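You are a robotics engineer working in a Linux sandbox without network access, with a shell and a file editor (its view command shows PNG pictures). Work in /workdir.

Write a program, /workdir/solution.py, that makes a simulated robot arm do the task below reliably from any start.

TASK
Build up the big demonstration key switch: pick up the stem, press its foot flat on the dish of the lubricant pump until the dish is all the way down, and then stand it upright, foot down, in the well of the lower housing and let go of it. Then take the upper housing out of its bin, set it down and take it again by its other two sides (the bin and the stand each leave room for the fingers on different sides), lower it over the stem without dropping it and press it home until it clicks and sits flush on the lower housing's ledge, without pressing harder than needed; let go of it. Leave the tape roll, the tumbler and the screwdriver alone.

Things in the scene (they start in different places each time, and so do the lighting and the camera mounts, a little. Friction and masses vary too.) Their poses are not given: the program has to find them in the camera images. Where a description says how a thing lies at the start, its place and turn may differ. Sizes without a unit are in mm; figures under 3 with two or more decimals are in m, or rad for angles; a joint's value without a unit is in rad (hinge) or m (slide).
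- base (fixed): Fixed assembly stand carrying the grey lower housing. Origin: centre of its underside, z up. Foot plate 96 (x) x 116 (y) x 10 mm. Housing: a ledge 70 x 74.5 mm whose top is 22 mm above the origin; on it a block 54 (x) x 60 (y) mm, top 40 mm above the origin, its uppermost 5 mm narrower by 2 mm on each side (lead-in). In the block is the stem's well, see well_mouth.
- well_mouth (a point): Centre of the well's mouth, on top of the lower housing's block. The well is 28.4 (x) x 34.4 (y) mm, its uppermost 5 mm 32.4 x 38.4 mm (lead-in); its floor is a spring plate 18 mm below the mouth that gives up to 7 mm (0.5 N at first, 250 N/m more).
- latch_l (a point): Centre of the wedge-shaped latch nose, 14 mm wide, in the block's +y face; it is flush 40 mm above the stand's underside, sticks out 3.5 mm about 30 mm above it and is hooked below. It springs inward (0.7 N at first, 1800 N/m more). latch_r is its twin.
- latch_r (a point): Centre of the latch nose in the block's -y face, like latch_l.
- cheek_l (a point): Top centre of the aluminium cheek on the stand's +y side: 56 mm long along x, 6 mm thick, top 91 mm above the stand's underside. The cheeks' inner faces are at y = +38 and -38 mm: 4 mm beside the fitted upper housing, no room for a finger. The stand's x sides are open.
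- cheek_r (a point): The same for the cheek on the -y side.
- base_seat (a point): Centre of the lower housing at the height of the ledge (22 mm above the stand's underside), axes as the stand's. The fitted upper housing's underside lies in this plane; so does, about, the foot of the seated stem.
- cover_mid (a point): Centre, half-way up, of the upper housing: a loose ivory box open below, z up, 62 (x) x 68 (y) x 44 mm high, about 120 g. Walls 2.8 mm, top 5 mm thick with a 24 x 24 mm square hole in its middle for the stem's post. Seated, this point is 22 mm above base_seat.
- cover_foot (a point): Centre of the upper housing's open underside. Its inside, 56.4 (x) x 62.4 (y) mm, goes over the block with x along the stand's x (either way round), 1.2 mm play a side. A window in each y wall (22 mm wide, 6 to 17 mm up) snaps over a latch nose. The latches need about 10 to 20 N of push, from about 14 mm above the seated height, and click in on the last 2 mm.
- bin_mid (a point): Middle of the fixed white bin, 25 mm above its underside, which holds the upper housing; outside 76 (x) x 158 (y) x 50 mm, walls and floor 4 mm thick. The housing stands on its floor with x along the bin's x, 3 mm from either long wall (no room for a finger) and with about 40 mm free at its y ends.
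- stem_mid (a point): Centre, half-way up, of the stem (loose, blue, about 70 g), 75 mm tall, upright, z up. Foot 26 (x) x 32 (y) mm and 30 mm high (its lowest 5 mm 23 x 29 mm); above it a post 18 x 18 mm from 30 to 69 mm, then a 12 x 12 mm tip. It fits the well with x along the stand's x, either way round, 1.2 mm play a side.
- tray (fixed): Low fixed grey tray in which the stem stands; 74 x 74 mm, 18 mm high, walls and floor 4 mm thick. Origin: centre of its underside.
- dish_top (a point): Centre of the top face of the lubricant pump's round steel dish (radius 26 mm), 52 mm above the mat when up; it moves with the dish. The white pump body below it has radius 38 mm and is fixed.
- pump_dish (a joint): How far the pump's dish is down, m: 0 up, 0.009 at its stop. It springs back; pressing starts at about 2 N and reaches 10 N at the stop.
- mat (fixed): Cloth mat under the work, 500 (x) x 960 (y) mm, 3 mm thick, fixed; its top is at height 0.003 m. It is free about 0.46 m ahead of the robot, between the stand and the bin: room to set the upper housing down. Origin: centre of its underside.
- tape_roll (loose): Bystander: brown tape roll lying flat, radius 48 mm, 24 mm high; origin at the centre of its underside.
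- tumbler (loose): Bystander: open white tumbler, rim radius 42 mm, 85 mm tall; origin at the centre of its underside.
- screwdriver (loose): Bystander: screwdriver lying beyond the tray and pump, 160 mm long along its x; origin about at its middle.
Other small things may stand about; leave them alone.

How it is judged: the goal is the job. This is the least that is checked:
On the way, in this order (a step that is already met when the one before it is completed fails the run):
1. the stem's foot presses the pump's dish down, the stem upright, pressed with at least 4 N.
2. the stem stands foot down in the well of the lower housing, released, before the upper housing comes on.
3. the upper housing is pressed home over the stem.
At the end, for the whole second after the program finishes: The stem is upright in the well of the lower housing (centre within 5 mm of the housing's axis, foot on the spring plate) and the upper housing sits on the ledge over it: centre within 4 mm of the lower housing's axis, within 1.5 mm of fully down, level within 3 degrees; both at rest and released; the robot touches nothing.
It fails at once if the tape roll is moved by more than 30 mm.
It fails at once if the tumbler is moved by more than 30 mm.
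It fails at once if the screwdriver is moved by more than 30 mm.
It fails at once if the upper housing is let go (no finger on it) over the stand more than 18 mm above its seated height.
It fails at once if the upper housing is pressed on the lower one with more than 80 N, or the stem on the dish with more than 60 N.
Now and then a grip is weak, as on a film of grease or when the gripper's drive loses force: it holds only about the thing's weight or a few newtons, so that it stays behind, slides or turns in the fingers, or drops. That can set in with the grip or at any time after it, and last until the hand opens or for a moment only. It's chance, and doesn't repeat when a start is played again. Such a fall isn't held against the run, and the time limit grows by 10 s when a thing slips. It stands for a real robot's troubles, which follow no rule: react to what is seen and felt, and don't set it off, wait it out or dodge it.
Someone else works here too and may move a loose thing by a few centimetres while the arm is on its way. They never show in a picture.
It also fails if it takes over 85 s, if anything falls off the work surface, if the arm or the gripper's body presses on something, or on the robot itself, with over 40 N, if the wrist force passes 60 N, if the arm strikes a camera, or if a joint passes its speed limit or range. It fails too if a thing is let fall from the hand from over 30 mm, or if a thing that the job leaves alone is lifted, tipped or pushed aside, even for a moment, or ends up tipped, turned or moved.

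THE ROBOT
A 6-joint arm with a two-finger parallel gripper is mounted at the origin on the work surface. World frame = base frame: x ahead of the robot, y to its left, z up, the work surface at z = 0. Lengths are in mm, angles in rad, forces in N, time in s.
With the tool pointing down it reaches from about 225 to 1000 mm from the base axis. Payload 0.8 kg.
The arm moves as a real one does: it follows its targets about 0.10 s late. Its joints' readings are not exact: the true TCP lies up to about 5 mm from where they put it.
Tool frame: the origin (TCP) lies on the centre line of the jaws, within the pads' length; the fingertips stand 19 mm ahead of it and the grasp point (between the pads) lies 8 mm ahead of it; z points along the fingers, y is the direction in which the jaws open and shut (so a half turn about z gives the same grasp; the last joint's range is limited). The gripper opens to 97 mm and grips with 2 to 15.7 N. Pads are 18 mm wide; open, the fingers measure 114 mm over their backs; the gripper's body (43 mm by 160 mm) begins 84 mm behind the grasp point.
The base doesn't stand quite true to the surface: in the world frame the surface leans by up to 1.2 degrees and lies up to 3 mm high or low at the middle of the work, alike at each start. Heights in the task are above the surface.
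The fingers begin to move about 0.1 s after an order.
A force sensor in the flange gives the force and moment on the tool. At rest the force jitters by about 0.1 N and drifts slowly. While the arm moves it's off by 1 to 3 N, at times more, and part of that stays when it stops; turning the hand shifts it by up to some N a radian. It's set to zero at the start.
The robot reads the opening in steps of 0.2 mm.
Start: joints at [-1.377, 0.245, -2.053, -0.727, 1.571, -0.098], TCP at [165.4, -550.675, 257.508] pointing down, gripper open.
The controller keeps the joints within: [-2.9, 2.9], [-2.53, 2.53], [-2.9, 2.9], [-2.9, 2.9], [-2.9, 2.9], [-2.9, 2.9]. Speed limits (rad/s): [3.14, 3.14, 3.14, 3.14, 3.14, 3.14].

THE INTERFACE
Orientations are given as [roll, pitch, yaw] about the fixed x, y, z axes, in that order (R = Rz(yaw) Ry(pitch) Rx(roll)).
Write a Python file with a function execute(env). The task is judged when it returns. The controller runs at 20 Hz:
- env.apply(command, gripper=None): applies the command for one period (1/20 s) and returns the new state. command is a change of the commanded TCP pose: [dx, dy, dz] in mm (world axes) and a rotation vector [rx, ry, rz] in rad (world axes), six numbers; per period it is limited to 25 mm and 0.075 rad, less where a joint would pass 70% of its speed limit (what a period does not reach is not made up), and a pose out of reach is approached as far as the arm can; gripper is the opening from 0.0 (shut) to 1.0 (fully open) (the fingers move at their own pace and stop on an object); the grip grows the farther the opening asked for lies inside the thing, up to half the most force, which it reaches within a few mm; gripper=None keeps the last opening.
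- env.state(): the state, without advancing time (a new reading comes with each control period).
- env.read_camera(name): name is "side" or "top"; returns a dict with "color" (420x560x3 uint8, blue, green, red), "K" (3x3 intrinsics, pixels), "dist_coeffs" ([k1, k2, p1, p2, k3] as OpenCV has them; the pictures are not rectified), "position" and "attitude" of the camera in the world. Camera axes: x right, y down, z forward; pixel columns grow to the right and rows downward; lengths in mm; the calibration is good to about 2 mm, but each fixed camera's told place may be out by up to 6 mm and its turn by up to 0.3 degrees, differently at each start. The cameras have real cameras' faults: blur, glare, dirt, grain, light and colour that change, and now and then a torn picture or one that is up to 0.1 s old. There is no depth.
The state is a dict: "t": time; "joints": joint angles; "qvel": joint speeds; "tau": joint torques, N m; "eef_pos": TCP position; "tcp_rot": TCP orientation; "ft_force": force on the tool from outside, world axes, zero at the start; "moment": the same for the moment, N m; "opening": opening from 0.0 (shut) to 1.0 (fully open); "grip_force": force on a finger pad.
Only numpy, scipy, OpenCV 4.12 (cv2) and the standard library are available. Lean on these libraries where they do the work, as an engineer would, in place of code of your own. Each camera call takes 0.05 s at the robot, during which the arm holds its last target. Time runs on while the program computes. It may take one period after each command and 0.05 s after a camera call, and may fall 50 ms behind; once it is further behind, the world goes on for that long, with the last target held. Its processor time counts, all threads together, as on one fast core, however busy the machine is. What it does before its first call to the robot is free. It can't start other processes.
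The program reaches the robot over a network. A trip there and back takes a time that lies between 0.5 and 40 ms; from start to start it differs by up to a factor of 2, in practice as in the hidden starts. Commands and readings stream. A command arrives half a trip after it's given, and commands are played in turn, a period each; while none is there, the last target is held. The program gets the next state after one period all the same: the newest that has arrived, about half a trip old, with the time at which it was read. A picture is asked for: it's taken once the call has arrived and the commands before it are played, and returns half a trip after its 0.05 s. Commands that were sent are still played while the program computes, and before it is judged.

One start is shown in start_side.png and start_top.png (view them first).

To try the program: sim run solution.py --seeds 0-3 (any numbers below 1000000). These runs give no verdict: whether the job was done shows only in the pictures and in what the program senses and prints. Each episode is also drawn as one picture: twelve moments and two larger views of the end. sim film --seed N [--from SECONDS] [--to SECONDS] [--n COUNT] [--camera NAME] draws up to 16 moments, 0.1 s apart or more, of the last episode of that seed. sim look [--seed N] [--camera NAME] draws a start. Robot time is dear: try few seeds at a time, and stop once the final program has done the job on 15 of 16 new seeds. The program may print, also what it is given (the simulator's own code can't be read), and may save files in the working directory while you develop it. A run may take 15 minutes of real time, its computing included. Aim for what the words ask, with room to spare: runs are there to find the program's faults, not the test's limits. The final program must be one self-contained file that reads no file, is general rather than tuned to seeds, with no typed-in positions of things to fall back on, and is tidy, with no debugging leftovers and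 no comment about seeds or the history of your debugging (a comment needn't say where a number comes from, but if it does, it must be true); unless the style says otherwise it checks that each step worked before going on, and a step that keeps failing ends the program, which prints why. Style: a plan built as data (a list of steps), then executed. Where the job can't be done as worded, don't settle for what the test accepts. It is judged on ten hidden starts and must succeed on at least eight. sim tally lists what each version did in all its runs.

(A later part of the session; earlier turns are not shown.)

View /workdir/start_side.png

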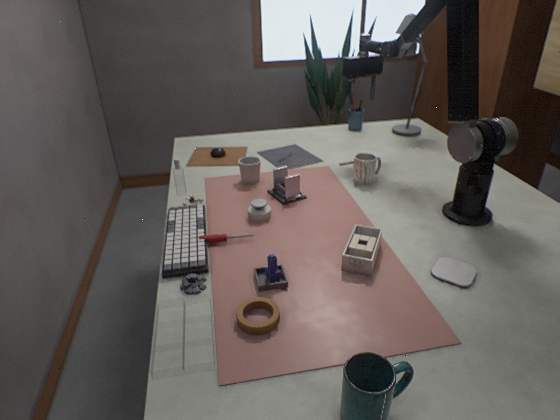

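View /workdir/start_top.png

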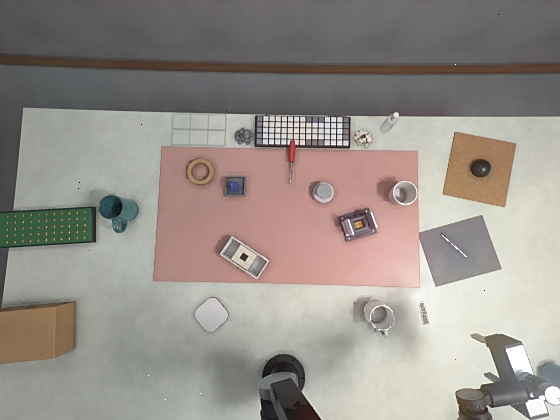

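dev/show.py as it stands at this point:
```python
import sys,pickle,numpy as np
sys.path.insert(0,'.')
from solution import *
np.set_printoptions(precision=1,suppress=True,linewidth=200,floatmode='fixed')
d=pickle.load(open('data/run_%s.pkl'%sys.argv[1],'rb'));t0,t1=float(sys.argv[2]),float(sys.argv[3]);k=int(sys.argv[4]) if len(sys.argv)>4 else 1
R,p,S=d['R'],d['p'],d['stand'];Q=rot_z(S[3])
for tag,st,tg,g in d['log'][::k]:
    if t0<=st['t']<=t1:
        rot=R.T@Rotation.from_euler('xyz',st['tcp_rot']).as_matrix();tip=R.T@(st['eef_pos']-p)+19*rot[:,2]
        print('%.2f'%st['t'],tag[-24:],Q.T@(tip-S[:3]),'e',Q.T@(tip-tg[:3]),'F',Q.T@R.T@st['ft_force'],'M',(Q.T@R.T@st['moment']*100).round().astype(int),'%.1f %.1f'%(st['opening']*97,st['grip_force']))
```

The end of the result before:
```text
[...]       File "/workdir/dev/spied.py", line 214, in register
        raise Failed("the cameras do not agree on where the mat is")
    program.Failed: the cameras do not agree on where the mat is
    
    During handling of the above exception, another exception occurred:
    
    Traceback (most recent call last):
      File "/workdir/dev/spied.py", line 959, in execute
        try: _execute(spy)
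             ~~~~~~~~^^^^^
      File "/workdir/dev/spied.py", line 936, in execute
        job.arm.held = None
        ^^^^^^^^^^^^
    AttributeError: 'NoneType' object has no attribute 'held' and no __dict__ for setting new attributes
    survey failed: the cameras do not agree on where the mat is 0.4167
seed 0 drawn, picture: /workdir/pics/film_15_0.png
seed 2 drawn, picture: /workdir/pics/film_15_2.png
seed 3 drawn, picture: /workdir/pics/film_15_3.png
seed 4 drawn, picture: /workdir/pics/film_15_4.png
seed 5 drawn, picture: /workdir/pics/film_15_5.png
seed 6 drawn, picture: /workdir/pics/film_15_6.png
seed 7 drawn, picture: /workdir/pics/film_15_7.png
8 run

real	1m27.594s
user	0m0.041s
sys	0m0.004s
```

```bash
cd /workdir; python3 dev/show.py 465820 12 28 2|cut -c1-130;  python3 dev/show.py 450936 13.5 22.3 2|cut -c1-130; sim film --seed 2 --from 21 --to 28 --n 12; sim look --seed 8; sim look --seed 8 --camera top
```

```text
12.03 take_stem/grip/set_gap [ 208.4 -133.9   24.7] e [-0.0 -0.5 -0.3] F [ 0.8 -0.9  0.3] M [-1  1  0] 26.1 8.7
12.13 take_stem/grip [ 208.4 -133.9   24.7] e [-0.0 -0.5 -0.3] F [ 0.5 -0.6 -0.4] M [1 1 1] 26.1 7.8
12.23 take_stem/set_gap/wait [ 208.4 -134.0   24.7] e [-0.0 -0.5 -0.3] F [ 0.6 -0.6 -0.1] M [0 1 1] 26.1 7.8
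12.33 take_stem/set_gap [ 208.4 -133.9   24.7] e [ 0.0 -0.5 -0.3] F [ 0.7 -0.5 -0.1] M [1 0 1] 35.3 0.0
12.43 take_stem/set_gap [ 208.4 -133.9   24.7] e [ 0.0 -0.5 -0.3] F [ 0.5 -0.9  0.2] M [2 0 1] 41.3 0.0
12.53 take_stem/follow [ 208.4 -133.9   24.7] e [ 0.0 -0.5 -0.7] F [ 0.4 -0.9 -0.2] M [1 0 1] 41.8 0.0
12.63 take_stem/follow [ 208.4 -133.9   24.7] e [ 0.0 -0.5 -1.6] F [ 0.2 -1.5  0.8] M [1 0 2] 42.0 0.0
12.73 take_stem/follow [ 208.4 -133.9   24.7] e [ 0.0 -0.4 -2.9] F [1.4 0.3 0.4] M [0 0 0] 42.0 0.0
12.83 take_stem/follow [ 208.3 -133.9   24.7] e [-0.1 -0.3 -4.2] F [-0.1  1.1  1.3] M [ 1 -1  1] 42.0 0.0
12.93 take_stem/follow [ 207.8 -134.0   24.3] e [-0.6 -0.4 -5.9] F [0.1 0.4 0.1] M [0 0 0] 42.0 0.0
13.03 take_stem/follow [ 207.7 -134.0   25.3] e [-0.6 -0.3 -6.3] F [-0.3  1.2 -0.4] M [ 0 -1 -1] 42.0 0.0
13.13 take_stem/follow [ 207.8 -133.9   26.7] e [-0.6 -0.2 -6.2] F [-0.3  1.8  0.1] M [-1 -1 -1] 42.0 0.0
13.23 take_stem/follow [ 207.8 -133.9   28.0] e [-0.5 -0.1 -6.1] F [-0.2  1.8 -0.4] M [-2  0 -1] 42.0 0.1
13.33 take_stem/follow [ 207.8 -133.8   29.3] e [-0.5 -0.1 -6.1] F [-0.6  2.0 -1.1] M [-2  0 -1] 42.0 0.1
13.43 take_stem/follow [ 207.8 -133.7   30.6] e [-0.6  0.1 -6.1] F [-1.5  2.2 -1.0] M [-3  0 -1] 42.0 0.1
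13.53 take_stem/follow [ 207.8 -133.6   31.9] e [-0.6  0.2 -6.1] F [-1.5  2.9 -0.4] M [-2 -2 -1] 42.0 0.0
13.63 take_stem/follow [ 207.8 -133.6   33.3] e [-0.6  0.4 -6.0] F [-1.1  1.8  0.3] M [-1 -2  0] 42.0 0.0
13.73 take_stem/follow [ 207.7 -133.5   34.4] e [-0.6  0.4 -5.5] F [-1.8  2.3 -0.6] M [-1 -2 -1] 42.0 0.0
13.83 e_stem/grip/set_gap/wait [ 207.7 -133.5   35.0] e [-0.6  0.5 -5.0] F [-1.5  2.1 -0.2] M [-1 -2 -1] 42.0 0.0
13.93 e_stem/grip/set_gap/wait [ 207.6 -133.5   35.5] e [-0.7  0.5 -4.5] F [-1.5  2.7 -0.8] M [-1 -2 -1] 38.8 0.0
14.03 take_stem/grip/set_gap [ 207.9 -133.4   37.1] e [-0.4  0.5 -2.9] F [-1.9  2.2 -0.8] M [-1 -2 -1] 25.9 0.0
14.13 take_stem/grip/set_gap [ 208.1 -133.3   38.4] e [-0.2  0.7 -1.6] F [-1.6  2.9 -0.7] M [-2 -2 -1] 18.0 7.8
14.23 take_stem/grip [ 208.3 -133.2   39.3] e [-0.0  0.7 -0.7] F [-1.9  2.8 -1.0] M [-2 -2  0] 18.0 7.8
14.33 take_stem/set_gap/wait [ 208.4 -133.2   39.7] e [ 0.0  0.8 -0.3] F [-2.1  3.2 -1.0] M [-1 -2 -1] 18.0 7.8
14.43 take_stem/set_gap [ 208.5 -133.1   40.1] e [0.2 0.8 0.1] F [-2.0  2.6 -0.6] M [-2 -2  0] 19.8 0.0
14.53 take_stem/lower/creep [ 208.6 -133.1   40.2] e [0.2 0.8 1.4] F [-2.0  2.7 -0.7] M [-1 -2 -1] 20.0 0.0
14.63 take_stem/lower/creep [ 208.5 -133.1   40.2] e [0.2 0.8 2.5] F [-1.6  2.8  0.0] M [-1 -3 -1] 20.0 0.0
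14.73 take_stem/lower/creep [ 208.4 -133.2   40.1] e [-0.0  0.7  3.6] F [-2.0  2.6 -0.3] M [-1 -1 -1] 20.0 0.0
14.83 take_stem/lower/creep [ 209.0 -133.1   40.4] e [0.6 0.8 5.1] F [-2.4  2.3 -0.2] M [-1 -3 -2] 20.0 0.0
14.93 take_stem/lower/creep [ 209.0 -133.6   38.5] e [0.7 0.4 4.3] F [-2.3  2.6 -0.6] M [-2 -2 -1] 20.0 0.0
15.03 take_stem/lower/creep [ 208.8 -133.9   35.9] e [0.4 0.1 2.9] F [-2.3  2.1  0.2] M [-2 -3 -2] 20.0 0.0
15.13 take_stem/lower/creep [ 208.8 -133.9   34.1] e [0.5 0.0 2.3] F [-4.1  2.1  5.9] M [-10  30  -2] 20.0 2.2
15.23 e_stem/grip/set_gap/wait [ 209.1 -133.8   34.0] e [ 0.8  0.1 -1.0] F [-5.6  1.3  9.4] M [-19  61  -1] 20.0 4.6
15.33 e_stem/grip/set_gap/wait [ 209.0 -133.3   34.1] e [ 0.7  0.6 -1.0] F [-5.1  4.8  9.7] M [30 44 -1] 18.0 13.9
15.43 take_stem/grip [ 209.0 -133.3   34.1] e [ 0.6  0.6 -1.0] F [-4.4  4.4  9.3] M [31 41 -1] 18.0 13.8
15.53 stem/bring/travel/follow [ 208.9 -133.4   34.1] e [ 0.5  0.5 -7.4] F [-0.8  4.3  6.8] M [ 32 -38   0] 18.0 13.5
15.63 stem/bring/travel/follow [ 206.0 -134.3   36.6] e [ -2.4  -0.4 -19.7] F [-2.1  2.4 -1.9] M [-2 -2 -1] 18.0 12.7
15.73 stem/bring/travel/follow [ 204.8 -134.5   51.4] e [ -3.5  -0.6 -26.1] F [-1.6  3.3 -0.2] M [-2 -4 -1] 18.0 12.7
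15.83 stem/bring/travel/follow [ 202.9 -134.9   71.6] e [ -5.4  -0.9 -27.0] F [-2.3  2.8 -0.3] M [-2 -1 -1] 18.0 12.8
15.93 stem/bring/travel/follow [ 202.5 -134.8   92.8] e [ -5.9  -0.9 -27.0] F [-0.9  3.5 -0.6] M [ 0 -2 -1] 18.0 12.8
16.03 stem/bring/travel/follow [ 203.2 -134.9  113.6] e [ -5.1  -0.9 -21.0] F [-1.4  1.6  0.0] M [-2 -3 -1] 18.0 12.8
16.13 stem/bring/travel/follow [ 204.0 -134.7  128.9] e [ -0.3 -10.7 -12.1] F [-2.5  1.6 -1.3] M [-7 -4 -1] 18.0 12.8
16.23 stem/bring/travel/follow [ 202.2 -125.8  136.5] e [  7.2 -25.2  -4.5] F [0.4 0.4 0.2] M [-12  -6   0] 18.0 12.8
16.33 stem/bring/travel/follow [ 193.1 -101.7  137.7] e [ 11.6 -34.4  -3.3] F [-0.3  2.3  0.3] M [-6 -5 -1] 18.0 7.8
16.43 stem/bring/travel/follow [180.6 -70.7 138.9] e [  8.5 -26.6  -2.1] F [-2.7  3.1 -1.3] M [ 3  1 -1] 18.0 7.9
16.53 stem/bring/travel/follow [171.6 -47.6 140.8] e [  3.5 -13.5  -0.1] F [-2.3  2.5 -0.7] M [ 7  2 -1] 18.0 7.9
16.63 grease_stem/bring/tare [168.2 -37.3 142.4] e [ 0.1 -3.3  1.4] F [-2.7  2.9 -0.8] M [ 4  1 -1] 18.0 7.9
16.73 grease_stem/bring/tare [168.3 -35.7 143.0] e [ 0.2 -1.6  2.0] F [-1.6  1.9 -0.7] M [ 0 -2 -1] 18.0 7.8
16.83 e_stem/bring/lower/creep [168.3 -35.7 140.9] e [ 0.3 -1.6  6.9] F [-2.2  2.1 -0.3] M [-3  2 -1] 18.0 7.9
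16.93 e_stem/bring/lower/creep [170.0 -34.8 135.5] e [ 2.0 -0.7  8.5] F [-2.2  1.6  0.3] M [-2 -2 -1] 18.0 7.8
17.03 e_stem/bring/lower/creep [171.5 -33.5 128.9] e [3.4 0.6 8.9] F [-0.7  2.3 -1.0] M [ 0 -4 -2] 18.0 7.8
17.13 e_stem/bring/lower/creep [170.7 -33.4 121.0] e [2.7 0.7 8.0] F [-2.4  2.3 -1.4] M [-1 -2 -1] 18.0 7.9
17.23 e_stem/bring/lower/creep [169.5 -33.7 112.9] e [1.4 0.4 6.9] F [-1.9  3.5 -0.9] M [-2 -1 -1] 18.0 7.8
17.33 e_stem/bring/lower/creep [168.8 -33.8 105.5] e [0.7 0.3 6.5] F [-2.5  3.2 -0.0] M [-3 -2 -2] 18.0 7.9
17.43 e_stem/bring/lower/creep [168.5 -33.9  98.3] e [0.5 0.2 6.3] F [-2.0  2.4 -1.4] M [-1 -2 -1] 18.0 7.9
17.53 e_stem/bring/lower/creep [167.9 -34.2  92.0] e [-0.2 -0.1  0.1] F [-1.9  3.2 -0.8] M [-3 -1 -1] 18.0 7.9
17.63 grease_stem/press [168.0 -34.1  91.0] e [-0.1 -0.1  0.6] F [-1.8  2.1 -0.3] M [-2 -3 -1] 18.0 7.9
17.73 grease_stem/press [168.4 -33.9  90.6] e [0.4 0.1 1.8] F [-2.1  2.3 -0.6] M [-2 -2 -1] 18.0 7.8
17.83 grease_stem/press [168.6 -33.9  89.3] e [0.6 0.2 2.1] F [-2.0  2.8 -0.3] M [-2 -4 -1] 18.0 7.9
17.93 grease_stem/press [168.2 -34.0  87.3] e [0.2 0.1 1.7] F [-2.7  1.9  1.3] M [-7 10 -2] 18.0 7.9
18.03 grease_stem/press [168.3 -33.9  86.0] e [0.4 0.2 2.0] F [-2.8  1.5  3.0] M [-12  21  -1] 18.0 7.8
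18.13 grease_stem/press [168.4 -33.9  84.5] e [0.6 0.3 2.2] F [-3.6  2.4  3.9] M [-15  31   0] 18.0 7.8
18.23 grease_stem/press [168.4 -33.9  83.1] e [0.7 0.3 2.3] F [-3.4  2.3  5.6] M [-16  36   0] 18.0 7.9
18.33 grease_stem/press [168.4 -33.9  81.7] e [1.0 0.5 2.0] F [-4.1  2.2  6.3] M [-16  41  -1] 18.0 7.9
18.43 grease_stem/press [168.3 -34.0  80.8] e [1.4 0.6 1.9] F [-4.3  2.2  7.5] M [-14  40  -1] 18.0 7.9
18.53 grease_stem/press [168.3 -34.0  80.5] e [1.7 0.8 2.3] F [-4.1  2.2  7.0] M [-11  33   0] 18.0 7.9
18.63 grease_stem/press [168.2 -34.0  80.1] e [2.0 0.9 2.6] F [-3.7  2.5  7.4] M [-7 26 -1] 18.0 7.9
18.73 grease_stem/press [168.2 -34.0  79.8] e [2.3 1.0 2.9] F [-3.3  2.6  7.8] M [-3 21  0] 18.0 7.9
18.83 grease_stem/press [168.1 -34.1  79.3] e [2.5 1.1 3.2] F [-3.0  2.7  8.5] M [-4 17 -1] 18.0 7.9
18.93 grease_stem/press [167.9 -34.2  78.7] e [2.5 1.1 3.3] F [-3.4  2.4  8.8] M [-8 22 -1] 18.0 7.9
19.03 grease_stem/press [167.7 -34.3  78.1] e [2.5 1.0 3.4] F [-3.8  2.2  8.8] M [-11  22  -2] 18.0 7.9
19.13 grease_stem/press [167.7 -34.3  77.6] e [2.5 1.0 3.5] F [-3.5  2.2  9.2] M [-10  23  -1] 18.0 7.9
19.23 grease_stem/press [167.8 -34.2  77.0] e [2.8 1.1 3.7] F [-3.1  2.4  9.3] M [-6 20 -1] 18.0 7.9
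19.33 grease_stem/press [167.9 -34.2  76.5] e [3.0 1.2 3.8] F [-2.9  2.7  9.4] M [ 0 17 -1] 18.0 7.8
19.43 grease_stem/press [168.0 -34.2  75.9] e [3.2 1.3 4.0] F [-2.6  3.0  9.2] M [ 5 11  0] 18.0 7.8
19.53 grease_stem/press [168.0 -34.1  75.4] e [3.5 1.4 4.2] F [-2.1  3.0  9.2] M [ 6  6 -1] 18.0 7.9
19.63 grease_stem/press [167.9 -34.1  74.8] e [3.6 1.5 4.3] F [-1.7  1.8  9.6] M [-13 -12  -2] 18.0 7.9
19.73 grease_stem/press [167.9 -34.1  74.3] e [3.7 1.6 4.4] F [-1.3  1.7  9.5] M [-10 -16  -1] 18.0 7.8
19.83 grease_stem/press [167.8 -34.2  73.6] e [3.8 1.6 4.5] F [-1.1  2.0  9.4] M [-10 -18  -1] 18.0 7.8
19.93 grease_stem/press [167.8 -34.2  73.1] e [3.9 1.7 4.6] F [-1.7  1.8 11.3] M [-19   1  -2] 18.0 9.3
20.03 grease_stem/wait [167.8 -34.2  73.0] e [4.0 1.8 4.9] F [-3.9  1.0 15.0] M [-39  46  -1] 18.0 12.2
20.13 grease_stem/wait [167.8 -34.2  73.0] e [4.0 1.7 4.9] F [-4.3  1.0 14.9] M [-42  50  -2] 18.0 12.3
20.23 grease_stem/wait [167.8 -34.2  73.0] e [4.0 1.7 4.9] F [-4.2  1.1 14.9] M [-42  50  -2] 18.0 12.3
20.33 stem/bring/travel/follow [167.8 -34.2  73.0] e [4.0 1.8 2.9] F [-4.1  0.9 15.0] M [-42  50  -2] 18.0 12.3
20.43 stem/bring/travel/follow [167.6 -34.3  73.0] e [ 3.8  1.6 -6.9] F [2.3 3.9 9.8] M [ 23 -87  -1] 18.0 12.2
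20.53 stem/bring/travel/follow [164.3 -35.7  77.4] e [  0.5   0.2 -20.3] F [0.9 3.7 2.8] M [ 21 -53   0] 18.0 11.4
20.63 stem/bring/travel/follow [159.8 -37.7  89.7] e [ -4.1  -1.8 -27.7] F [-2.4  4.1 -1.0] M [-1 -3  0] 18.0 10.6
20.73 stem/bring/travel/follow [157.6 -38.5 107.3] e [ -6.2  -2.5 -27.8] F [-2.7  2.9 -1.3] M [-1 -1 -2] 18.0 10.6
20.83 stem/bring/travel/follow [158.5 -37.9 125.1] e [ -1.7  -2.7 -19.9] F [-2.7  2.5 -0.5] M [ 1 -5 -1] 18.0 10.6
20.93 stem/bring/travel/follow [156.5 -35.3 138.2] e [14.4 -4.2 -8.8] F [0.3 2.2 0.5] M [ -2 -14   0] 18.0 10.6
21.03 stem/bring/travel/follow [140.1 -30.1 143.1] e [30.6 -6.2 -3.9] F [-0.6  3.7  1.0] M [ -3 -13   0] 18.0 10.6
21.13 stem/bring/travel/follow [107.2 -23.3 142.2] e [33.9 -7.4 -4.7] F [-1.1  0.5 -1.1] M [-2 -3 -1] 18.0 10.6
21.23 stem/bring/travel/follow [ 70.4 -15.4 142.2] e [33.3 -7.4 -4.8] F [-3.8  4.1 -1.7] M [-1 -1 -1] 18.0 10.6
21.33 stem/bring/travel/follow [ 35.4  -7.8 142.6] e [23.7 -5.4 -4.4] F [-3.0  3.0  1.0] M [ 2  6 -2] 18.0 10.6
21.43 stem/bring/travel/follow [ 10.9  -2.6 142.9] e [10.0 -2.6 -4.0] F [-1.1  1.2 -0.9] M [ 3  8 -1] 18.0 10.6
21.53 seat_stem/bring/tare [  1.0  -0.3 143.2] e [ 0.1 -0.3 -3.8] F [-1.1  2.2 -0.9] M [ 0  5 -1] 18.0 10.6
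21.63 seat_stem/bring/tare [  0.5   0.2 143.9] e [-0.4  0.2 -3.1] F [-0.5  1.5 -0.8] M [ 0 -1 -1] 18.0 10.6
21.73 t_stem/bring/lower/creep [  1.3   0.8 144.8] e [0.4 0.8 4.5] F [-0.9  1.8 -0.0] M [ 0 -2 -2] 18.0 10.6
21.83 t_stem/bring/lower/creep [  1.9   1.2 143.3] e [1.0 1.2 9.7] F [ 0.5  1.0 -0.7] M [ 0 -1 -1] 18.0 10.6
21.93 t_stem/bring/lower/creep [  1.4   0.8 136.0] e [0.5 0.8 9.1] F [-0.0  1.2 -0.4] M [-2  0 -1] 18.0 10.6
22.03 t_stem/bring/lower/creep [  1.0   0.4 127.7] e [0.2 0.4 7.5] F [-0.3  1.6 -0.1] M [-1 -1 -2] 18.0 10.6
22.13 t_stem/bring/lower/creep [  0.9   0.2 120.1] e [0.0 0.2 6.6] F [-0.7  1.5  0.7] M [-2 -1 -2] 18.0 10.6
22.23 t_stem/bring/lower/creep [  0.9   0.1 112.9] e [0.1 0.1 6.2] F [-0.4  1.3 -0.5] M [-2 -1 -1] 18.0 10.6
22.33 t_stem/bring/lower/creep [  1.0   0.0 106.0] e [0.1 0.0 6.0] F [-0.2  1.8 -0.1] M [-1  0 -1] 18.0 10.6
22.43 t_stem/bring/lower/creep [ 1.0 -0.0 99.3] e [ 0.1 -0.0  5.9] F [-1.0  1.2 -0.5] M [-1 -1 -2] 18.0 10.6
22.53 t_stem/bring/lower/creep [ 1.0 -0.1 92.5] e [ 0.2 -0.1  5.8] F [-0.2  1.6 -0.7] M [-1 -1 -1] 18.0 10.6
22.63 t_stem/bring/lower/creep [ 1.1 -0.1 85.8] e [ 0.2 -0.1  5.8] F [-0.5  1.8  0.2] M [-2 -1 -2] 18.0 10.6
22.73 t_stem/bring/lower/creep [ 0.7 -0.5 79.9] e [-0.2 -0.5 -0.1] F [-1.0  1.6 -0.6] M [-2 -1 -2] 18.0 10.6
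22.83 seat_stem/lower/creep [ 0.9 -0.4 78.9] e [-0.0 -0.4  0.7] F [-1.4  1.8 -0.6] M [-1 -2 -2] 18.0 10.6
22.93 seat_stem/lower/creep [ 1.4 -0.0 78.3] e [ 0.5 -0.0  1.9] F [-0.5  1.6 -0.3] M [-2 -1 -1] 18.0 10.6
23.03 seat_stem/lower/creep [ 1.5  0.1 76.7] e [0.7 0.1 2.1] F [-0.8  1.7 -0.2] M [-2  0 -1] 18.0 10.6
23.13 seat_stem/lower/creep [ 1.1 -0.2 74.6] e [ 0.2 -0.2  1.7] F [-1.1  1.2  0.2] M [-2 -1 -1] 18.0 10.6
23.23 seat_stem/lower/creep [ 1.1 -0.3 72.7] e [ 0.2 -0.3  1.6] F [-0.5  2.2 -0.2] M [-2 -1 -1] 18.0 10.6
23.33 seat_stem/lower/creep [ 1.2 -0.3 70.9] e [ 0.3 -0.3  1.6] F [-0.7  2.2 -0.2] M [-2 -1 -2] 18.0 10.6
23.43 seat_stem/lower/creep [ 1.2 -0.3 69.1] e [ 0.3 -0.3  1.6] F [-0.5  1.7 -0.4] M [-2 -1 -2] 18.0 10.6
23.53 seat_stem/lower/creep [ 1.0 -0.1 67.3] e [ 0.2 -0.1  1.6] F [-0.4  1.8 -0.3] M [-1 -1 -1] 18.0 10.6
23.63 seat_stem/lower/creep [ 0.9  0.1 65.5] e [-0.0  0.1  1.5] F [-0.8  1.9 -0.4] M [-1 -2 -2] 18.0 10.6
23.73 seat_stem/lower/creep [ 0.8  0.1 63.7] e [-0.1  0.1  1.5] F [-0.4  2.0 -0.2] M [-1 -1 -1] 18.0 10.6
23.83 seat_stem/lower/creep [ 0.8  0.1 61.9] e [-0.1  0.1  1.5] F [-0.4  1.6  0.3] M [-2 -1 -1] 18.0 10.6
23.93 seat_stem/lower/creep [ 0.8  0.1 60.2] e [-0.0  0.1  1.5] F [-1.0  1.6 -0.6] M [-2 -1 -1] 18.0 10.6
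24.03 seat_stem/lower/creep [ 1.6  0.6 59.7] e [ 0.7  0.6 -1.0] F [-6.9 -1.6 15.3] M [-82 110   0] 18.0 12.3
24.13 seat_stem/set_gap/wait [ 1.6  0.6 59.7] e [ 0.7  0.6 -1.1] F [-6.1 -1.1 15.5] M [-71  98   0] 18.0 12.2
24.23 seat_stem/set_gap [ 1.1  0.2 59.2] e [ 0.2  0.2 -1.6] F [-0.6  1.8  2.0] M [-11   9   0] 27.1 0.7
24.33 _stem/centre_stem/follow [ 0.6 -0.1 58.8] e [-0.1 -0.1 -3.9] F [-0.5  1.7  0.6] M [-1 -2 -1] 31.5 0.0
24.43 _stem/centre_stem/follow [-0.3 -0.8 59.2] e [-0.7 -0.8 -7.2] F [-0.6  1.7 -0.4] M [-2 -1 -1] 34.2 0.0
24.53 _stem/centre_stem/follow [-0.5 -0.8 63.6] e [-0.5 -0.8 -6.4] F [-0.6  1.2  0.6] M [-1 -1 -1] 35.7 0.0
24.63 _stem/centre_stem/follow [-0.3 -0.6 68.0] e [-0.3 -0.6 -2.0] F [-0.4  1.4 -0.4] M [ 0  0 -1] 35.9 0.0
24.73 _stem/centre_stem/follow [-0.3 -0.6 68.9] e [-0.3 -0.6 -1.1] F [-0.0  0.7 -1.6] M [ 0 -1 -1] 36.1 0.0
24.83 _stem/centre_stem/follow [-0.5 -0.7 68.8] e [-0.5 -0.7 -1.2] F [-0.7  2.3 -0.5] M [ 0 -1 -1] 36.1 0.0
24.93 _stem/centre_stem/follow [-0.5 -0.8 68.7] e [-0.5 -0.8 -1.3] F [-0.7  1.5 -0.7] M [ 0  0 -2] 36.1 0.0
25.03 _stem/centre_stem/follow [-0.6 -0.8 68.6] e [-0.6 -0.8 -1.4] F [-0.7  1.3 -1.2] M [ 1 -1 -1] 36.1 0.0
25.13 _stem/centre_stem/follow [-0.7 -0.9 68.6] e [-0.7 -0.9 -1.4] F [ 0.4  0.4 -0.7] M [-2 -2  1] 36.1 0.1
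25.23 _stem/centre_stem/follow [-0.8 -1.0 68.5] e [-0.8 -1.0 -1.5] F [ 1.1 -0.1  0.0] M [-4 -2  1] 36.1 0.1
25.33 _stem/centre_stem/follow [-0.8 -1.1 68.4] e [-0.8 -1.1 -1.6] F [-0.2 -2.0 -1.3] M [-6 -1  1] 36.1 0.2
25.43 _stem/centre_stem/follow [-0.9 -1.1 68.3] e [-0.9 -1.1 -1.7] F [-0.3 -1.5 -0.1] M [-7  0  2] 36.1 0.3
25.53 _stem/centre_stem/follow [-1.0 -1.2 68.3] e [-1.0 -1.2 -1.7] F [-0.6 -2.1  0.4] M [-6  1  2] 36.1 0.2
25.63 _stem/centre_stem/follow [-1.1 -1.2 68.2] e [-1.1 -1.2 -1.8] F [-0.2 -1.6  0.7] M [-5  0  2] 36.1 0.2
25.73 _stem/centre_stem/follow [-1.1 -1.3 68.2] e [-1.1 -1.3 -1.8] F [-1.3 -2.9  2.5] M [-23   8   4] 36.1 0.9
25.83 _stem/centre_stem/settle [-1.1 -1.3 68.2] e [-1.1 -1.3 -1.8] F [-1.0 -4.0  2.8] M [-37  14   7] 36.1 1.5
25.93 _stem/centre_stem/settle [-1.1 -1.4 68.2] e [-1.1 -1.4 -1.8] F [-0.5 -4.0  2.4] M [-36  13   7] 36.1 1.5
26.03 _stem/centre_stem/settle [-1.1 -1.3 68.6] e [-1.1 -1.3 -1.4] F [-0.2 -3.0  1.0] M [-26   3   6] 36.1 0.9
26.13 _stem/centre_stem/settle [-1.1 -1.3 68.8] e [-1.1 -1.3 -1.2] F [-0.1 -3.0  0.3] M [-24  -1   6] 36.1 0.7
26.23 _stem/centre_stem/settle [-1.3 -1.0 69.0] e [-1.3 -1.0 -1.0] F [ 0.0 -3.6  0.3] M [-24  -5   6] 36.1 0.6
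26.33 _stem/centre_stem/settle [-1.4 -0.9 69.1] e [-1.4 -0.9 -0.9] F [-0.5 -3.5 -0.1] M [-24  -6   7] 36.1 0.6
26.43 _stem/centre_stem/settle [-1.4 -0.9 69.1] e [-1.4 -0.9 -0.9] F [-0.2 -3.7 -0.2] M [-24  -5   6] 36.1 0.6
26.53 _stem/centre_stem/settle [-1.4 -0.8 69.2] e [-1.4 -0.8 -0.8] F [-0.3 -3.5 -0.4] M [-23  -6   7] 36.1 0.6
26.63 e_stem/grip/set_gap/wait [-1.1 -0.6 69.3] e [-1.1 -0.6 -0.7] F [-0.2 -3.8 -0.2] M [-24  -4   7] 36.1 0.6
26.73 e_stem/grip/set_gap/wait [-0.5 -0.1 69.8] e [-0.5 -0.1 -0.2] F [-0.8 -3.7  1.1] M [-18   8   6] 32.8 0.8
26.83 centre_stem/grip/set_gap [-0.3  0.2 69.9] e [-0.3  0.2 -0.1] F [-0.6 -2.3  0.0] M [2 0 4] 20.0 0.0
26.93 centre_stem/grip/set_gap [-0.1  0.3 70.1] e [-0.1  0.3  0.1] F [-0.5 -4.4  1.5] M [-35  -2   4] 5.4 1.2
27.03 at_stem/centre_stem/grip [-0.1  0.2 70.0] e [-0.1  0.2  0.0] F [-1.2 -4.8  1.6] M [-43   4   5] 0.8 1.5
27.13 at_stem/centre_stem/grip [-0.1  0.2 70.0] e [-0.1  0.2  0.0] F [-0.8 -4.8  1.6] M [-43   3   5] 0.6 1.4
27.23 at_stem/centre_stem/grip [-0.1  0.2 70.0] e [-0.1  0.2  0.0] F [-1.0 -4.9  1.8] M [-43   3   5] 0.6 1.4
27.33 at_stem/centre_stem/grip [-0.1  0.2 70.0] e [-0.1  0.2  0.0] F [-0.9 -4.9  1.6] M [-43   3   4] 0.6 1.4
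27.43 wait [-0.1  0.2 70.0] e [-0.1  0.2  0.0] F [-0.9 -4.7  1.7] M [-43   3   4] 0.6 1.4
27.53 wait [-0.1  0.2 70.0] e [-0.1  0.2  0.0] F [-0.8 -5.1  1.4] M [-42   3   5] 0.6 1.4
27.63 wait [-0.1  0.2 70.0] e [-0.1  0.2  0.0] F [-0.9 -4.9  1.4] M [-43   3   5] 0.6 1.4
27.73 wait [-0.1  0.2 70.0] e [-0.1  0.2  0.0] F [-1.0 -4.7  1.5] M [-43   3   4] 0.6 1.4
27.83 wait [-0.1  0.2 70.0] e [-0.1  0.2  0.0] F [-0.9 -4.7  1.7] M [-42   3   4] 0.6 1.4
27.93 wait [-0.1  0.2 70.0] e [-0.1  0.2  0.0] F [-1.0 -4.6  1.3] M [-43   4   4] 0.6 1.4
13.50 take_stem/grip/set_gap [-57.9 481.5  38.3] e [-0.2  0.2 -1.7] F [-2.5  1.1 -0.4] M [3 5 2] 18.0 7.8
13.60 take_stem/grip [-58.1 481.4  38.9] e [-0.5  0.1 -1.1] F [-2.5  0.9 -0.8] M [3 6 3] 18.0 7.8
13.70 take_stem/set_gap/wait [-58.0 481.5  39.4] e [-0.4  0.2 -0.6] F [-2.8  1.1 -0.9] M [3 6 3] 18.0 7.8
13.80 take_stem/set_gap [-57.9 481.5  39.8] e [-0.3  0.2 -0.2] F [-2.8  1.1 -0.0] M [2 6 3] 19.8 0.0
13.90 take_stem/lower/creep [-57.9 481.5  39.9] e [-0.2  0.2  1.0] F [-3.0  1.0 -0.3] M [2 6 3] 20.0 0.0
14.00 take_stem/lower/creep [-57.9 481.5  39.9] e [-0.3  0.2  2.2] F [-2.9  1.1 -0.3] M [2 6 4] 20.0 0.0
14.10 take_stem/lower/creep [-57.5 481.7  40.2] e [0.1 0.4 3.7] F [-2.7  1.1 -0.3] M [3 6 3] 20.0 0.0
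14.20 take_stem/lower/creep [-56.9 482.0  40.5] e [0.8 0.7 5.2] F [-3.4  0.2  0.4] M [-1  7  3] 20.0 0.1
14.30 take_stem/lower/creep [-57.0 481.9  38.6] e [0.7 0.6 4.5] F [-3.3  0.6  0.0] M [3 6 3] 20.0 0.0
14.40 take_stem/lower/creep [-57.3 481.8  36.0] e [0.4 0.5 3.0] F [-2.4  1.3  0.1] M [2 6 3] 20.0 0.0
14.50 take_stem/lower/creep [-57.4 481.7  33.9] e [0.2 0.4 2.0] F [-3.3  0.4  1.8] M [7 5 3] 20.0 1.6
14.60 e_stem/grip/set_gap/wait [-57.0 481.8  33.8] e [ 0.7  0.5 -1.0] F [-5.2 -0.4  7.6] M [-20  50   4] 20.0 3.9
14.70 e_stem/grip/set_gap/wait [-56.8 481.7  33.8] e [ 0.8  0.4 -1.0] F [-3.4 -0.4  7.7] M [-12  31   3] 18.0 12.7
14.80 take_stem/grip [-56.9 481.7  33.9] e [ 0.8  0.4 -1.0] F [-2.9 -0.3  7.0] M [-16  11   3] 18.0 12.6
14.90 stem/bring/travel/follow [-57.0 481.7  33.9] e [ 0.7  0.4 -6.8] F [-0.1  1.3  6.5] M [ 15 -45   1] 18.0 12.5
15.00 stem/bring/travel/follow [-59.7 480.6  35.8] e [ -2.0  -0.7 -18.2] F [-2.7  1.4 -2.3] M [  9 -11   4] 18.0 11.0
15.10 stem/bring/travel/follow [-60.8 480.3  49.3] e [ -3.1  -1.0 -23.9] F [-2.4  1.4  0.2] M [2 4 3] 18.0 11.0
15.20 stem/bring/travel/follow [-62.3 479.8  68.0] e [ -4.6  -1.5 -22.5] F [-1.9  1.2 -0.7] M [2 7 3] 18.0 11.0
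15.30 stem/bring/travel/follow [-62.5 479.9  84.9] e [ -6.3   2.5 -15.2] F [-1.6  0.8  0.9] M [3 4 2] 18.0 11.0
15.40 stem/bring/travel/follow [-59.6 476.3  96.0] e [-10.4  18.2  -5.9] F [-3.5  3.6  0.0] M [15 10  3] 18.0 11.0
15.50 stem/bring/travel/follow [-49.3 457.4 100.8] e [-12.8  34.1  -1.2] F [-4.4  3.5 -0.6] M [14 11  4] 18.0 11.0
15.60 stem/bring/travel/follow [-34.4 423.8 102.1] e [-12.0  39.3   0.2] F [-4.1  1.0 -1.3] M [5 5 4] 18.0 11.0
15.70 stem/bring/travel/follow [-20.2 384.6 102.0] e [-11.9  38.8   0.1] F [-0.2  1.8 -1.6] M [5 2 3] 18.0 11.0
15.80 stem/bring/travel/follow [ -7.7 344.9 102.4] e [-13.5  37.8   0.4] F [-1.4  0.8 -1.5] M [3 8 4] 18.0 11.0
15.90 stem/bring/travel/follow [  5.1 306.0 104.1] e [-14.9  37.6   2.2] F [-3.5  2.3 -0.2] M [3 7 4] 18.0 11.0
16.00 stem/bring/travel/follow [ 19.6 267.4 105.2] e [-14.4  37.7   3.3] F [-6.5  3.0  0.8] M [5 6 5] 18.0 11.0
16.10 stem/bring/travel/follow [ 33.8 228.9 105.3] e [-12.9  34.0   3.4] F [-3.9  0.7  0.2] M [1 4 4] 18.0 11.0
16.20 stem/bring/travel/follow [ 45.9 195.9 105.3] e [-7.9 20.4  3.4] F [-1.8 -0.2 -1.9] M [-8  3  3] 18.0 11.0
16.30 grease_stem/bring/tare [ 52.7 177.0 105.0] e [-2.5  5.4  3.0] F [-2.4 -0.2 -0.2] M [-8  1  3] 18.0 11.0
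16.40 grease_stem/bring/tare [ 54.5 172.5 104.0] e [-0.7  0.9  2.0] F [-2.7  0.6 -0.4] M [0 4 3] 18.0 11.0
16.50 e_stem/bring/lower/creep [ 54.4 172.5 103.0] e [-0.8  0.9  4.4] F [-2.9  1.6 -0.0] M [5 6 4] 18.0 11.0
16.60 e_stem/bring/lower/creep [ 54.8 172.5  99.1] e [-0.4  0.8  7.1] F [-3.0  0.8  0.1] M [2 6 4] 18.0 11.0
16.70 e_stem/bring/lower/creep [ 55.5 172.4  93.2] e [0.2 0.8 1.3] F [-2.3  1.5 -1.3] M [2 5 3] 18.0 11.0
16.80 grease_stem/press [ 55.8 172.4  91.6] e [0.6 0.7 1.2] F [-2.4  1.2 -0.3] M [2 4 3] 18.0 11.0
16.90 grease_stem/press [ 56.3 172.2  91.0] e [1.1 0.6 2.2] F [-2.7  0.9 -0.4] M [3 5 3] 18.0 11.0
17.00 grease_stem/press [ 56.7 172.2  89.8] e [1.5 0.6 2.6] F [-2.7  0.4 -0.3] M [2 5 2] 18.0 11.0
17.10 grease_stem/press [ 57.0 172.2  88.4] e [1.8 0.5 2.8] F [-2.6  1.2 -0.7] M [3 5 3] 18.0 11.0
17.20 grease_stem/press [ 57.3 172.0  86.9] e [2.1 0.4 3.0] F [-2.4  1.3  0.1] M [3 4 3] 18.0 11.0
17.30 grease_stem/press [ 56.6 171.6  84.8] e [ 1.4 -0.0  2.4] F [-2.5  1.2  0.5] M [2 5 3] 18.0 11.0
17.40 grease_stem/press [ 55.9 171.4  82.6] e [ 0.7 -0.2  1.9] F [-3.2  0.8 -0.2] M [3 5 3] 18.0 11.0
17.50 grease_stem/press [ 55.9 171.4  81.2] e [ 0.9 -0.3  2.0] F [-3.4  0.9  1.2] M [ 4 22  3] 18.0 11.2
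17.60 grease_stem/press [ 55.9 171.4  80.0] e [ 1.2 -0.4  2.4] F [-3.6  1.4  3.0] M [ 6 21  4] 18.0 11.4
17.70 grease_stem/press [ 55.9 171.4  78.7] e [ 1.5 -0.4  2.7] F [-3.0  1.2  3.7] M [ 5 12  3] 18.0 11.6
17.80 grease_stem/press [ 55.8 171.4  77.4] e [ 1.8 -0.5  3.0] F [-2.9  1.5  5.0] M [7 4 3] 18.0 11.8
17.90 grease_stem/press [ 55.8 171.4  76.1] e [ 2.0 -0.6  3.3] F [-2.7  1.9  6.3] M [8 2 4] 18.0 12.0
18.00 grease_stem/press [ 55.7 171.4  75.0] e [ 2.9 -1.0  2.9] F [-2.2  1.4  8.0] M [ 8 -5  3] 18.0 12.2
18.10 grease_stem/press [ 55.6 171.4  74.8] e [ 3.6 -1.3  3.4] F [-1.5  1.2  7.8] M [  7 -28   3] 18.0 12.3
18.20 grease_stem/press [ 55.5 171.4  74.7] e [ 4.4 -1.7  4.1] F [-0.1  1.0  8.0] M [  5 -55   3] 18.0 12.4
18.30 grease_stem/press [ 55.2 171.5  74.5] e [ 5.0 -2.0  4.6] F [0.3 0.7 8.1] M [  3 -61   3] 18.0 12.4
18.40 grease_stem/press [ 54.6 171.5  74.1] e [ 5.0 -2.2  4.8] F [0.3 0.6 8.6] M [ -1 -63   3] 18.0 12.4
18.50 grease_stem/press [ 54.2 171.5  73.8] e [ 4.9 -2.5  5.3] F [0.7 0.7 8.5] M [ -1 -63   3] 18.0 12.4
18.60 grease_stem/press [ 54.1 171.5  73.4] e [ 5.0 -2.8  5.5] F [0.9 0.4 8.6] M [ -2 -67   2] 18.0 12.4
18.70 grease_stem/press [ 54.2 171.5  72.9] e [ 5.3 -3.0  5.8] F [-2.1  0.8 13.3] M [  1 -12   4] 18.0 12.8
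18.80 grease_stem/wait [ 54.2 171.5  72.9] e [ 5.3 -3.0  5.8] F [-2.0  1.1 13.9] M [ 1 -2  5] 18.0 12.8
18.90 grease_stem/wait [ 54.2 171.5  72.9] e [ 5.3 -3.0  5.8] F [-2.1  0.9 13.7] M [ 1 -1  4] 18.0 12.8
19.00 grease_stem/wait [ 54.2 171.5  72.9] e [ 5.3 -3.0  5.8] F [-2.3  0.6 13.7] M [ 2 -1  5] 18.0 12.8
19.10 stem/bring/travel/follow [ 54.2 171.5  72.9] e [ 5.3 -3.0 -0.2] F [-1.8  0.4 13.8] M [ 1 -1  4] 18.0 12.8
19.20 stem/bring/travel/follow [ 52.0 171.7  73.6] e [  3.1  -2.9 -13.5] F [1.5 1.1 6.7] M [  1 -69   3] 18.0 13.0
19.30 stem/bring/travel/follow [ 47.6 172.1  82.2] e [ -1.3  -2.5 -24.9] F [-1.5  0.6 -0.6] M [ 4 -4  3] 18.0 11.4
19.40 stem/bring/travel/follow [ 43.3 172.5  97.2] e [ -5.6  -2.1 -29.8] F [-2.8 -0.0 -2.0] M [3 7 3] 18.0 11.3
19.50 stem/bring/travel/follow [ 42.3 172.6 115.5] e [ -6.6  -1.9 -25.5] F [-4.2  0.8 -2.0] M [2 6 3] 18.0 11.3
19.60 stem/bring/travel/follow [ 43.2 172.2 130.7] e [ -2.4   9.2 -16.3] F [-2.2  2.4 -0.7] M [11  5  3] 18.0 11.3
19.70 stem/bring/travel/follow [ 43.5 160.9 140.8] e [ 5.3 25.1 -6.1] F [-1.3  3.1 -0.5] M [14 -1  3] 18.0 11.3
19.80 stem/bring/travel/follow [ 38.2 133.1 143.8] e [10.7 36.1 -3.1] F [-3.4  1.5 -0.1] M [10  2  5] 18.0 11.3
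19.90 stem/bring/travel/follow [ 27.3  95.2 143.1] e [10.6 37.0 -3.8] F [-2.7  2.8  0.3] M [4 6 5] 18.0 11.3
20.00 stem/bring/travel/follow [ 16.4  55.9 143.0] e [ 9.3 32.6 -3.9] F [-3.5  1.1 -0.5] M [-1  8  5] 18.0 11.3
20.10 stem/bring/travel/follow [  7.2  22.7 143.1] e [ 5.5 18.8 -3.9] F [-5.3  1.1 -0.2] M [-7  9  4] 18.0 11.3
20.20 seat_stem/bring/tare [  2.0   3.9 143.1] e [ 1.3  3.9 -3.9] F [-4.0  1.6  0.1] M [-6 10  5] 18.0 11.3
20.30 seat_stem/bring/tare [  0.7  -0.4 143.6] e [ 0.1 -0.4 -3.4] F [-3.6  1.2 -0.5] M [1 7 4] 18.0 11.3
20.40 t_stem/bring/lower/creep [  0.7  -0.4 144.8] e [ 0.1 -0.4  1.2] F [-3.7  1.3 -0.7] M [2 8 4] 18.0 11.3
20.50 t_stem/bring/lower/creep [  1.3  -0.6 145.0] e [ 0.6 -0.6  8.1] F [-3.8  1.1 -0.3] M [3 8 4] 18.0 11.3
20.60 t_stem/bring/lower/creep [  1.7  -0.8 141.5] e [ 1.0 -0.8 11.3] F [-2.9  0.8  0.3] M [2 7 4] 18.0 11.3
20.70 t_stem/bring/lower/creep [  1.2  -0.6 133.1] e [ 0.5 -0.6  9.6] F [-4.0  0.2 -0.5] M [2 8 4] 18.0 11.3
20.80 t_stem/bring/lower/creep [  0.8  -0.4 124.5] e [ 0.1 -0.4  7.7] F [-2.5  1.8  0.2] M [2 7 4] 18.0 11.3
20.90 t_stem/bring/lower/creep [  0.6  -0.4 116.7] e [-0.0 -0.4  6.6] F [-4.1  2.0 -0.1] M [3 7 4] 18.0 11.3
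21.00 t_stem/bring/lower/creep [  0.6  -0.4 109.6] e [-0.0 -0.4  6.2] F [-3.8  1.8 -0.4] M [3 8 5] 18.0 11.3
21.10 t_stem/bring/lower/creep [  0.6  -0.4 102.7] e [-0.0 -0.4  6.0] F [-3.9  1.1 -0.1] M [2 7 5] 18.0 11.3
21.20 t_stem/bring/lower/creep [ 0.6 -0.4 95.9] e [-0.1 -0.4  5.9] F [-2.6  0.4 -0.1] M [2 5 3] 18.0 11.3
21.30 t_stem/bring/lower/creep [ 0.6 -0.4 89.2] e [-0.1 -0.4  5.9] F [-3.3  1.6 -0.8] M [3 8 4] 18.0 11.3
21.40 t_stem/bring/lower/creep [ 0.5 -0.4 82.5] e [-0.1 -0.4  2.5] F [-3.1  1.3 -0.3] M [3 5 4] 18.0 11.3
21.50 seat_stem/lower/creep [ 0.1 -0.1 78.9] e [-0.6 -0.1 -0.2] F [-3.9  1.2 -0.4] M [3 8 4] 18.0 11.3
21.60 seat_stem/lower/creep [ 0.6 -0.3 78.7] e [-0.1 -0.3  1.4] F [-3.7  1.1 -0.5] M [3 7 5] 18.0 11.3
21.70 seat_stem/lower/creep [ 1.0 -0.4 77.6] e [ 0.3 -0.4  2.1] F [-3.4  0.6 -0.1] M [2 7 4] 18.0 11.3
21.80 seat_stem/lower/creep [ 1.1 -0.5 75.8] e [ 0.4 -0.5  2.1] F [-3.2  0.6 -0.3] M [2 7 4] 18.0 11.3
21.90 seat_stem/lower/creep [ 0.6 -0.3 73.6] e [-0.1 -0.3  1.6] F [-3.1  0.7  0.1] M [3 6 3] 18.0 11.3
22.00 seat_stem/lower/creep [ 0.5 -0.3 71.7] e [-0.1 -0.3  1.5] F [-3.4  1.3 -0.0] M [3 6 4] 18.0 11.3
22.10 seat_stem/lower/creep [ 0.6 -0.3 69.9] e [-0.1 -0.3  1.5] F [-3.2  1.2 -0.4] M [2 7 4] 18.0 11.3
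22.20 seat_stem/lower/creep [ 1.4 -0.4 69.4] e [ 0.8 -0.4 -1.2] F [-3.9  2.2  6.6] M [22 25  4] 18.0 11.1
22.30 wait [ 1.4 -0.3 69.4] e [ 0.8 -0.3 -1.2] F [-4.3  2.0  6.0] M [21 25  3] 18.0 11.0
picture: /workdir/pics/part_0_2.png
picture: /workdir/pics/look_2.png
picture: /workdir/pics/look_3.png
```

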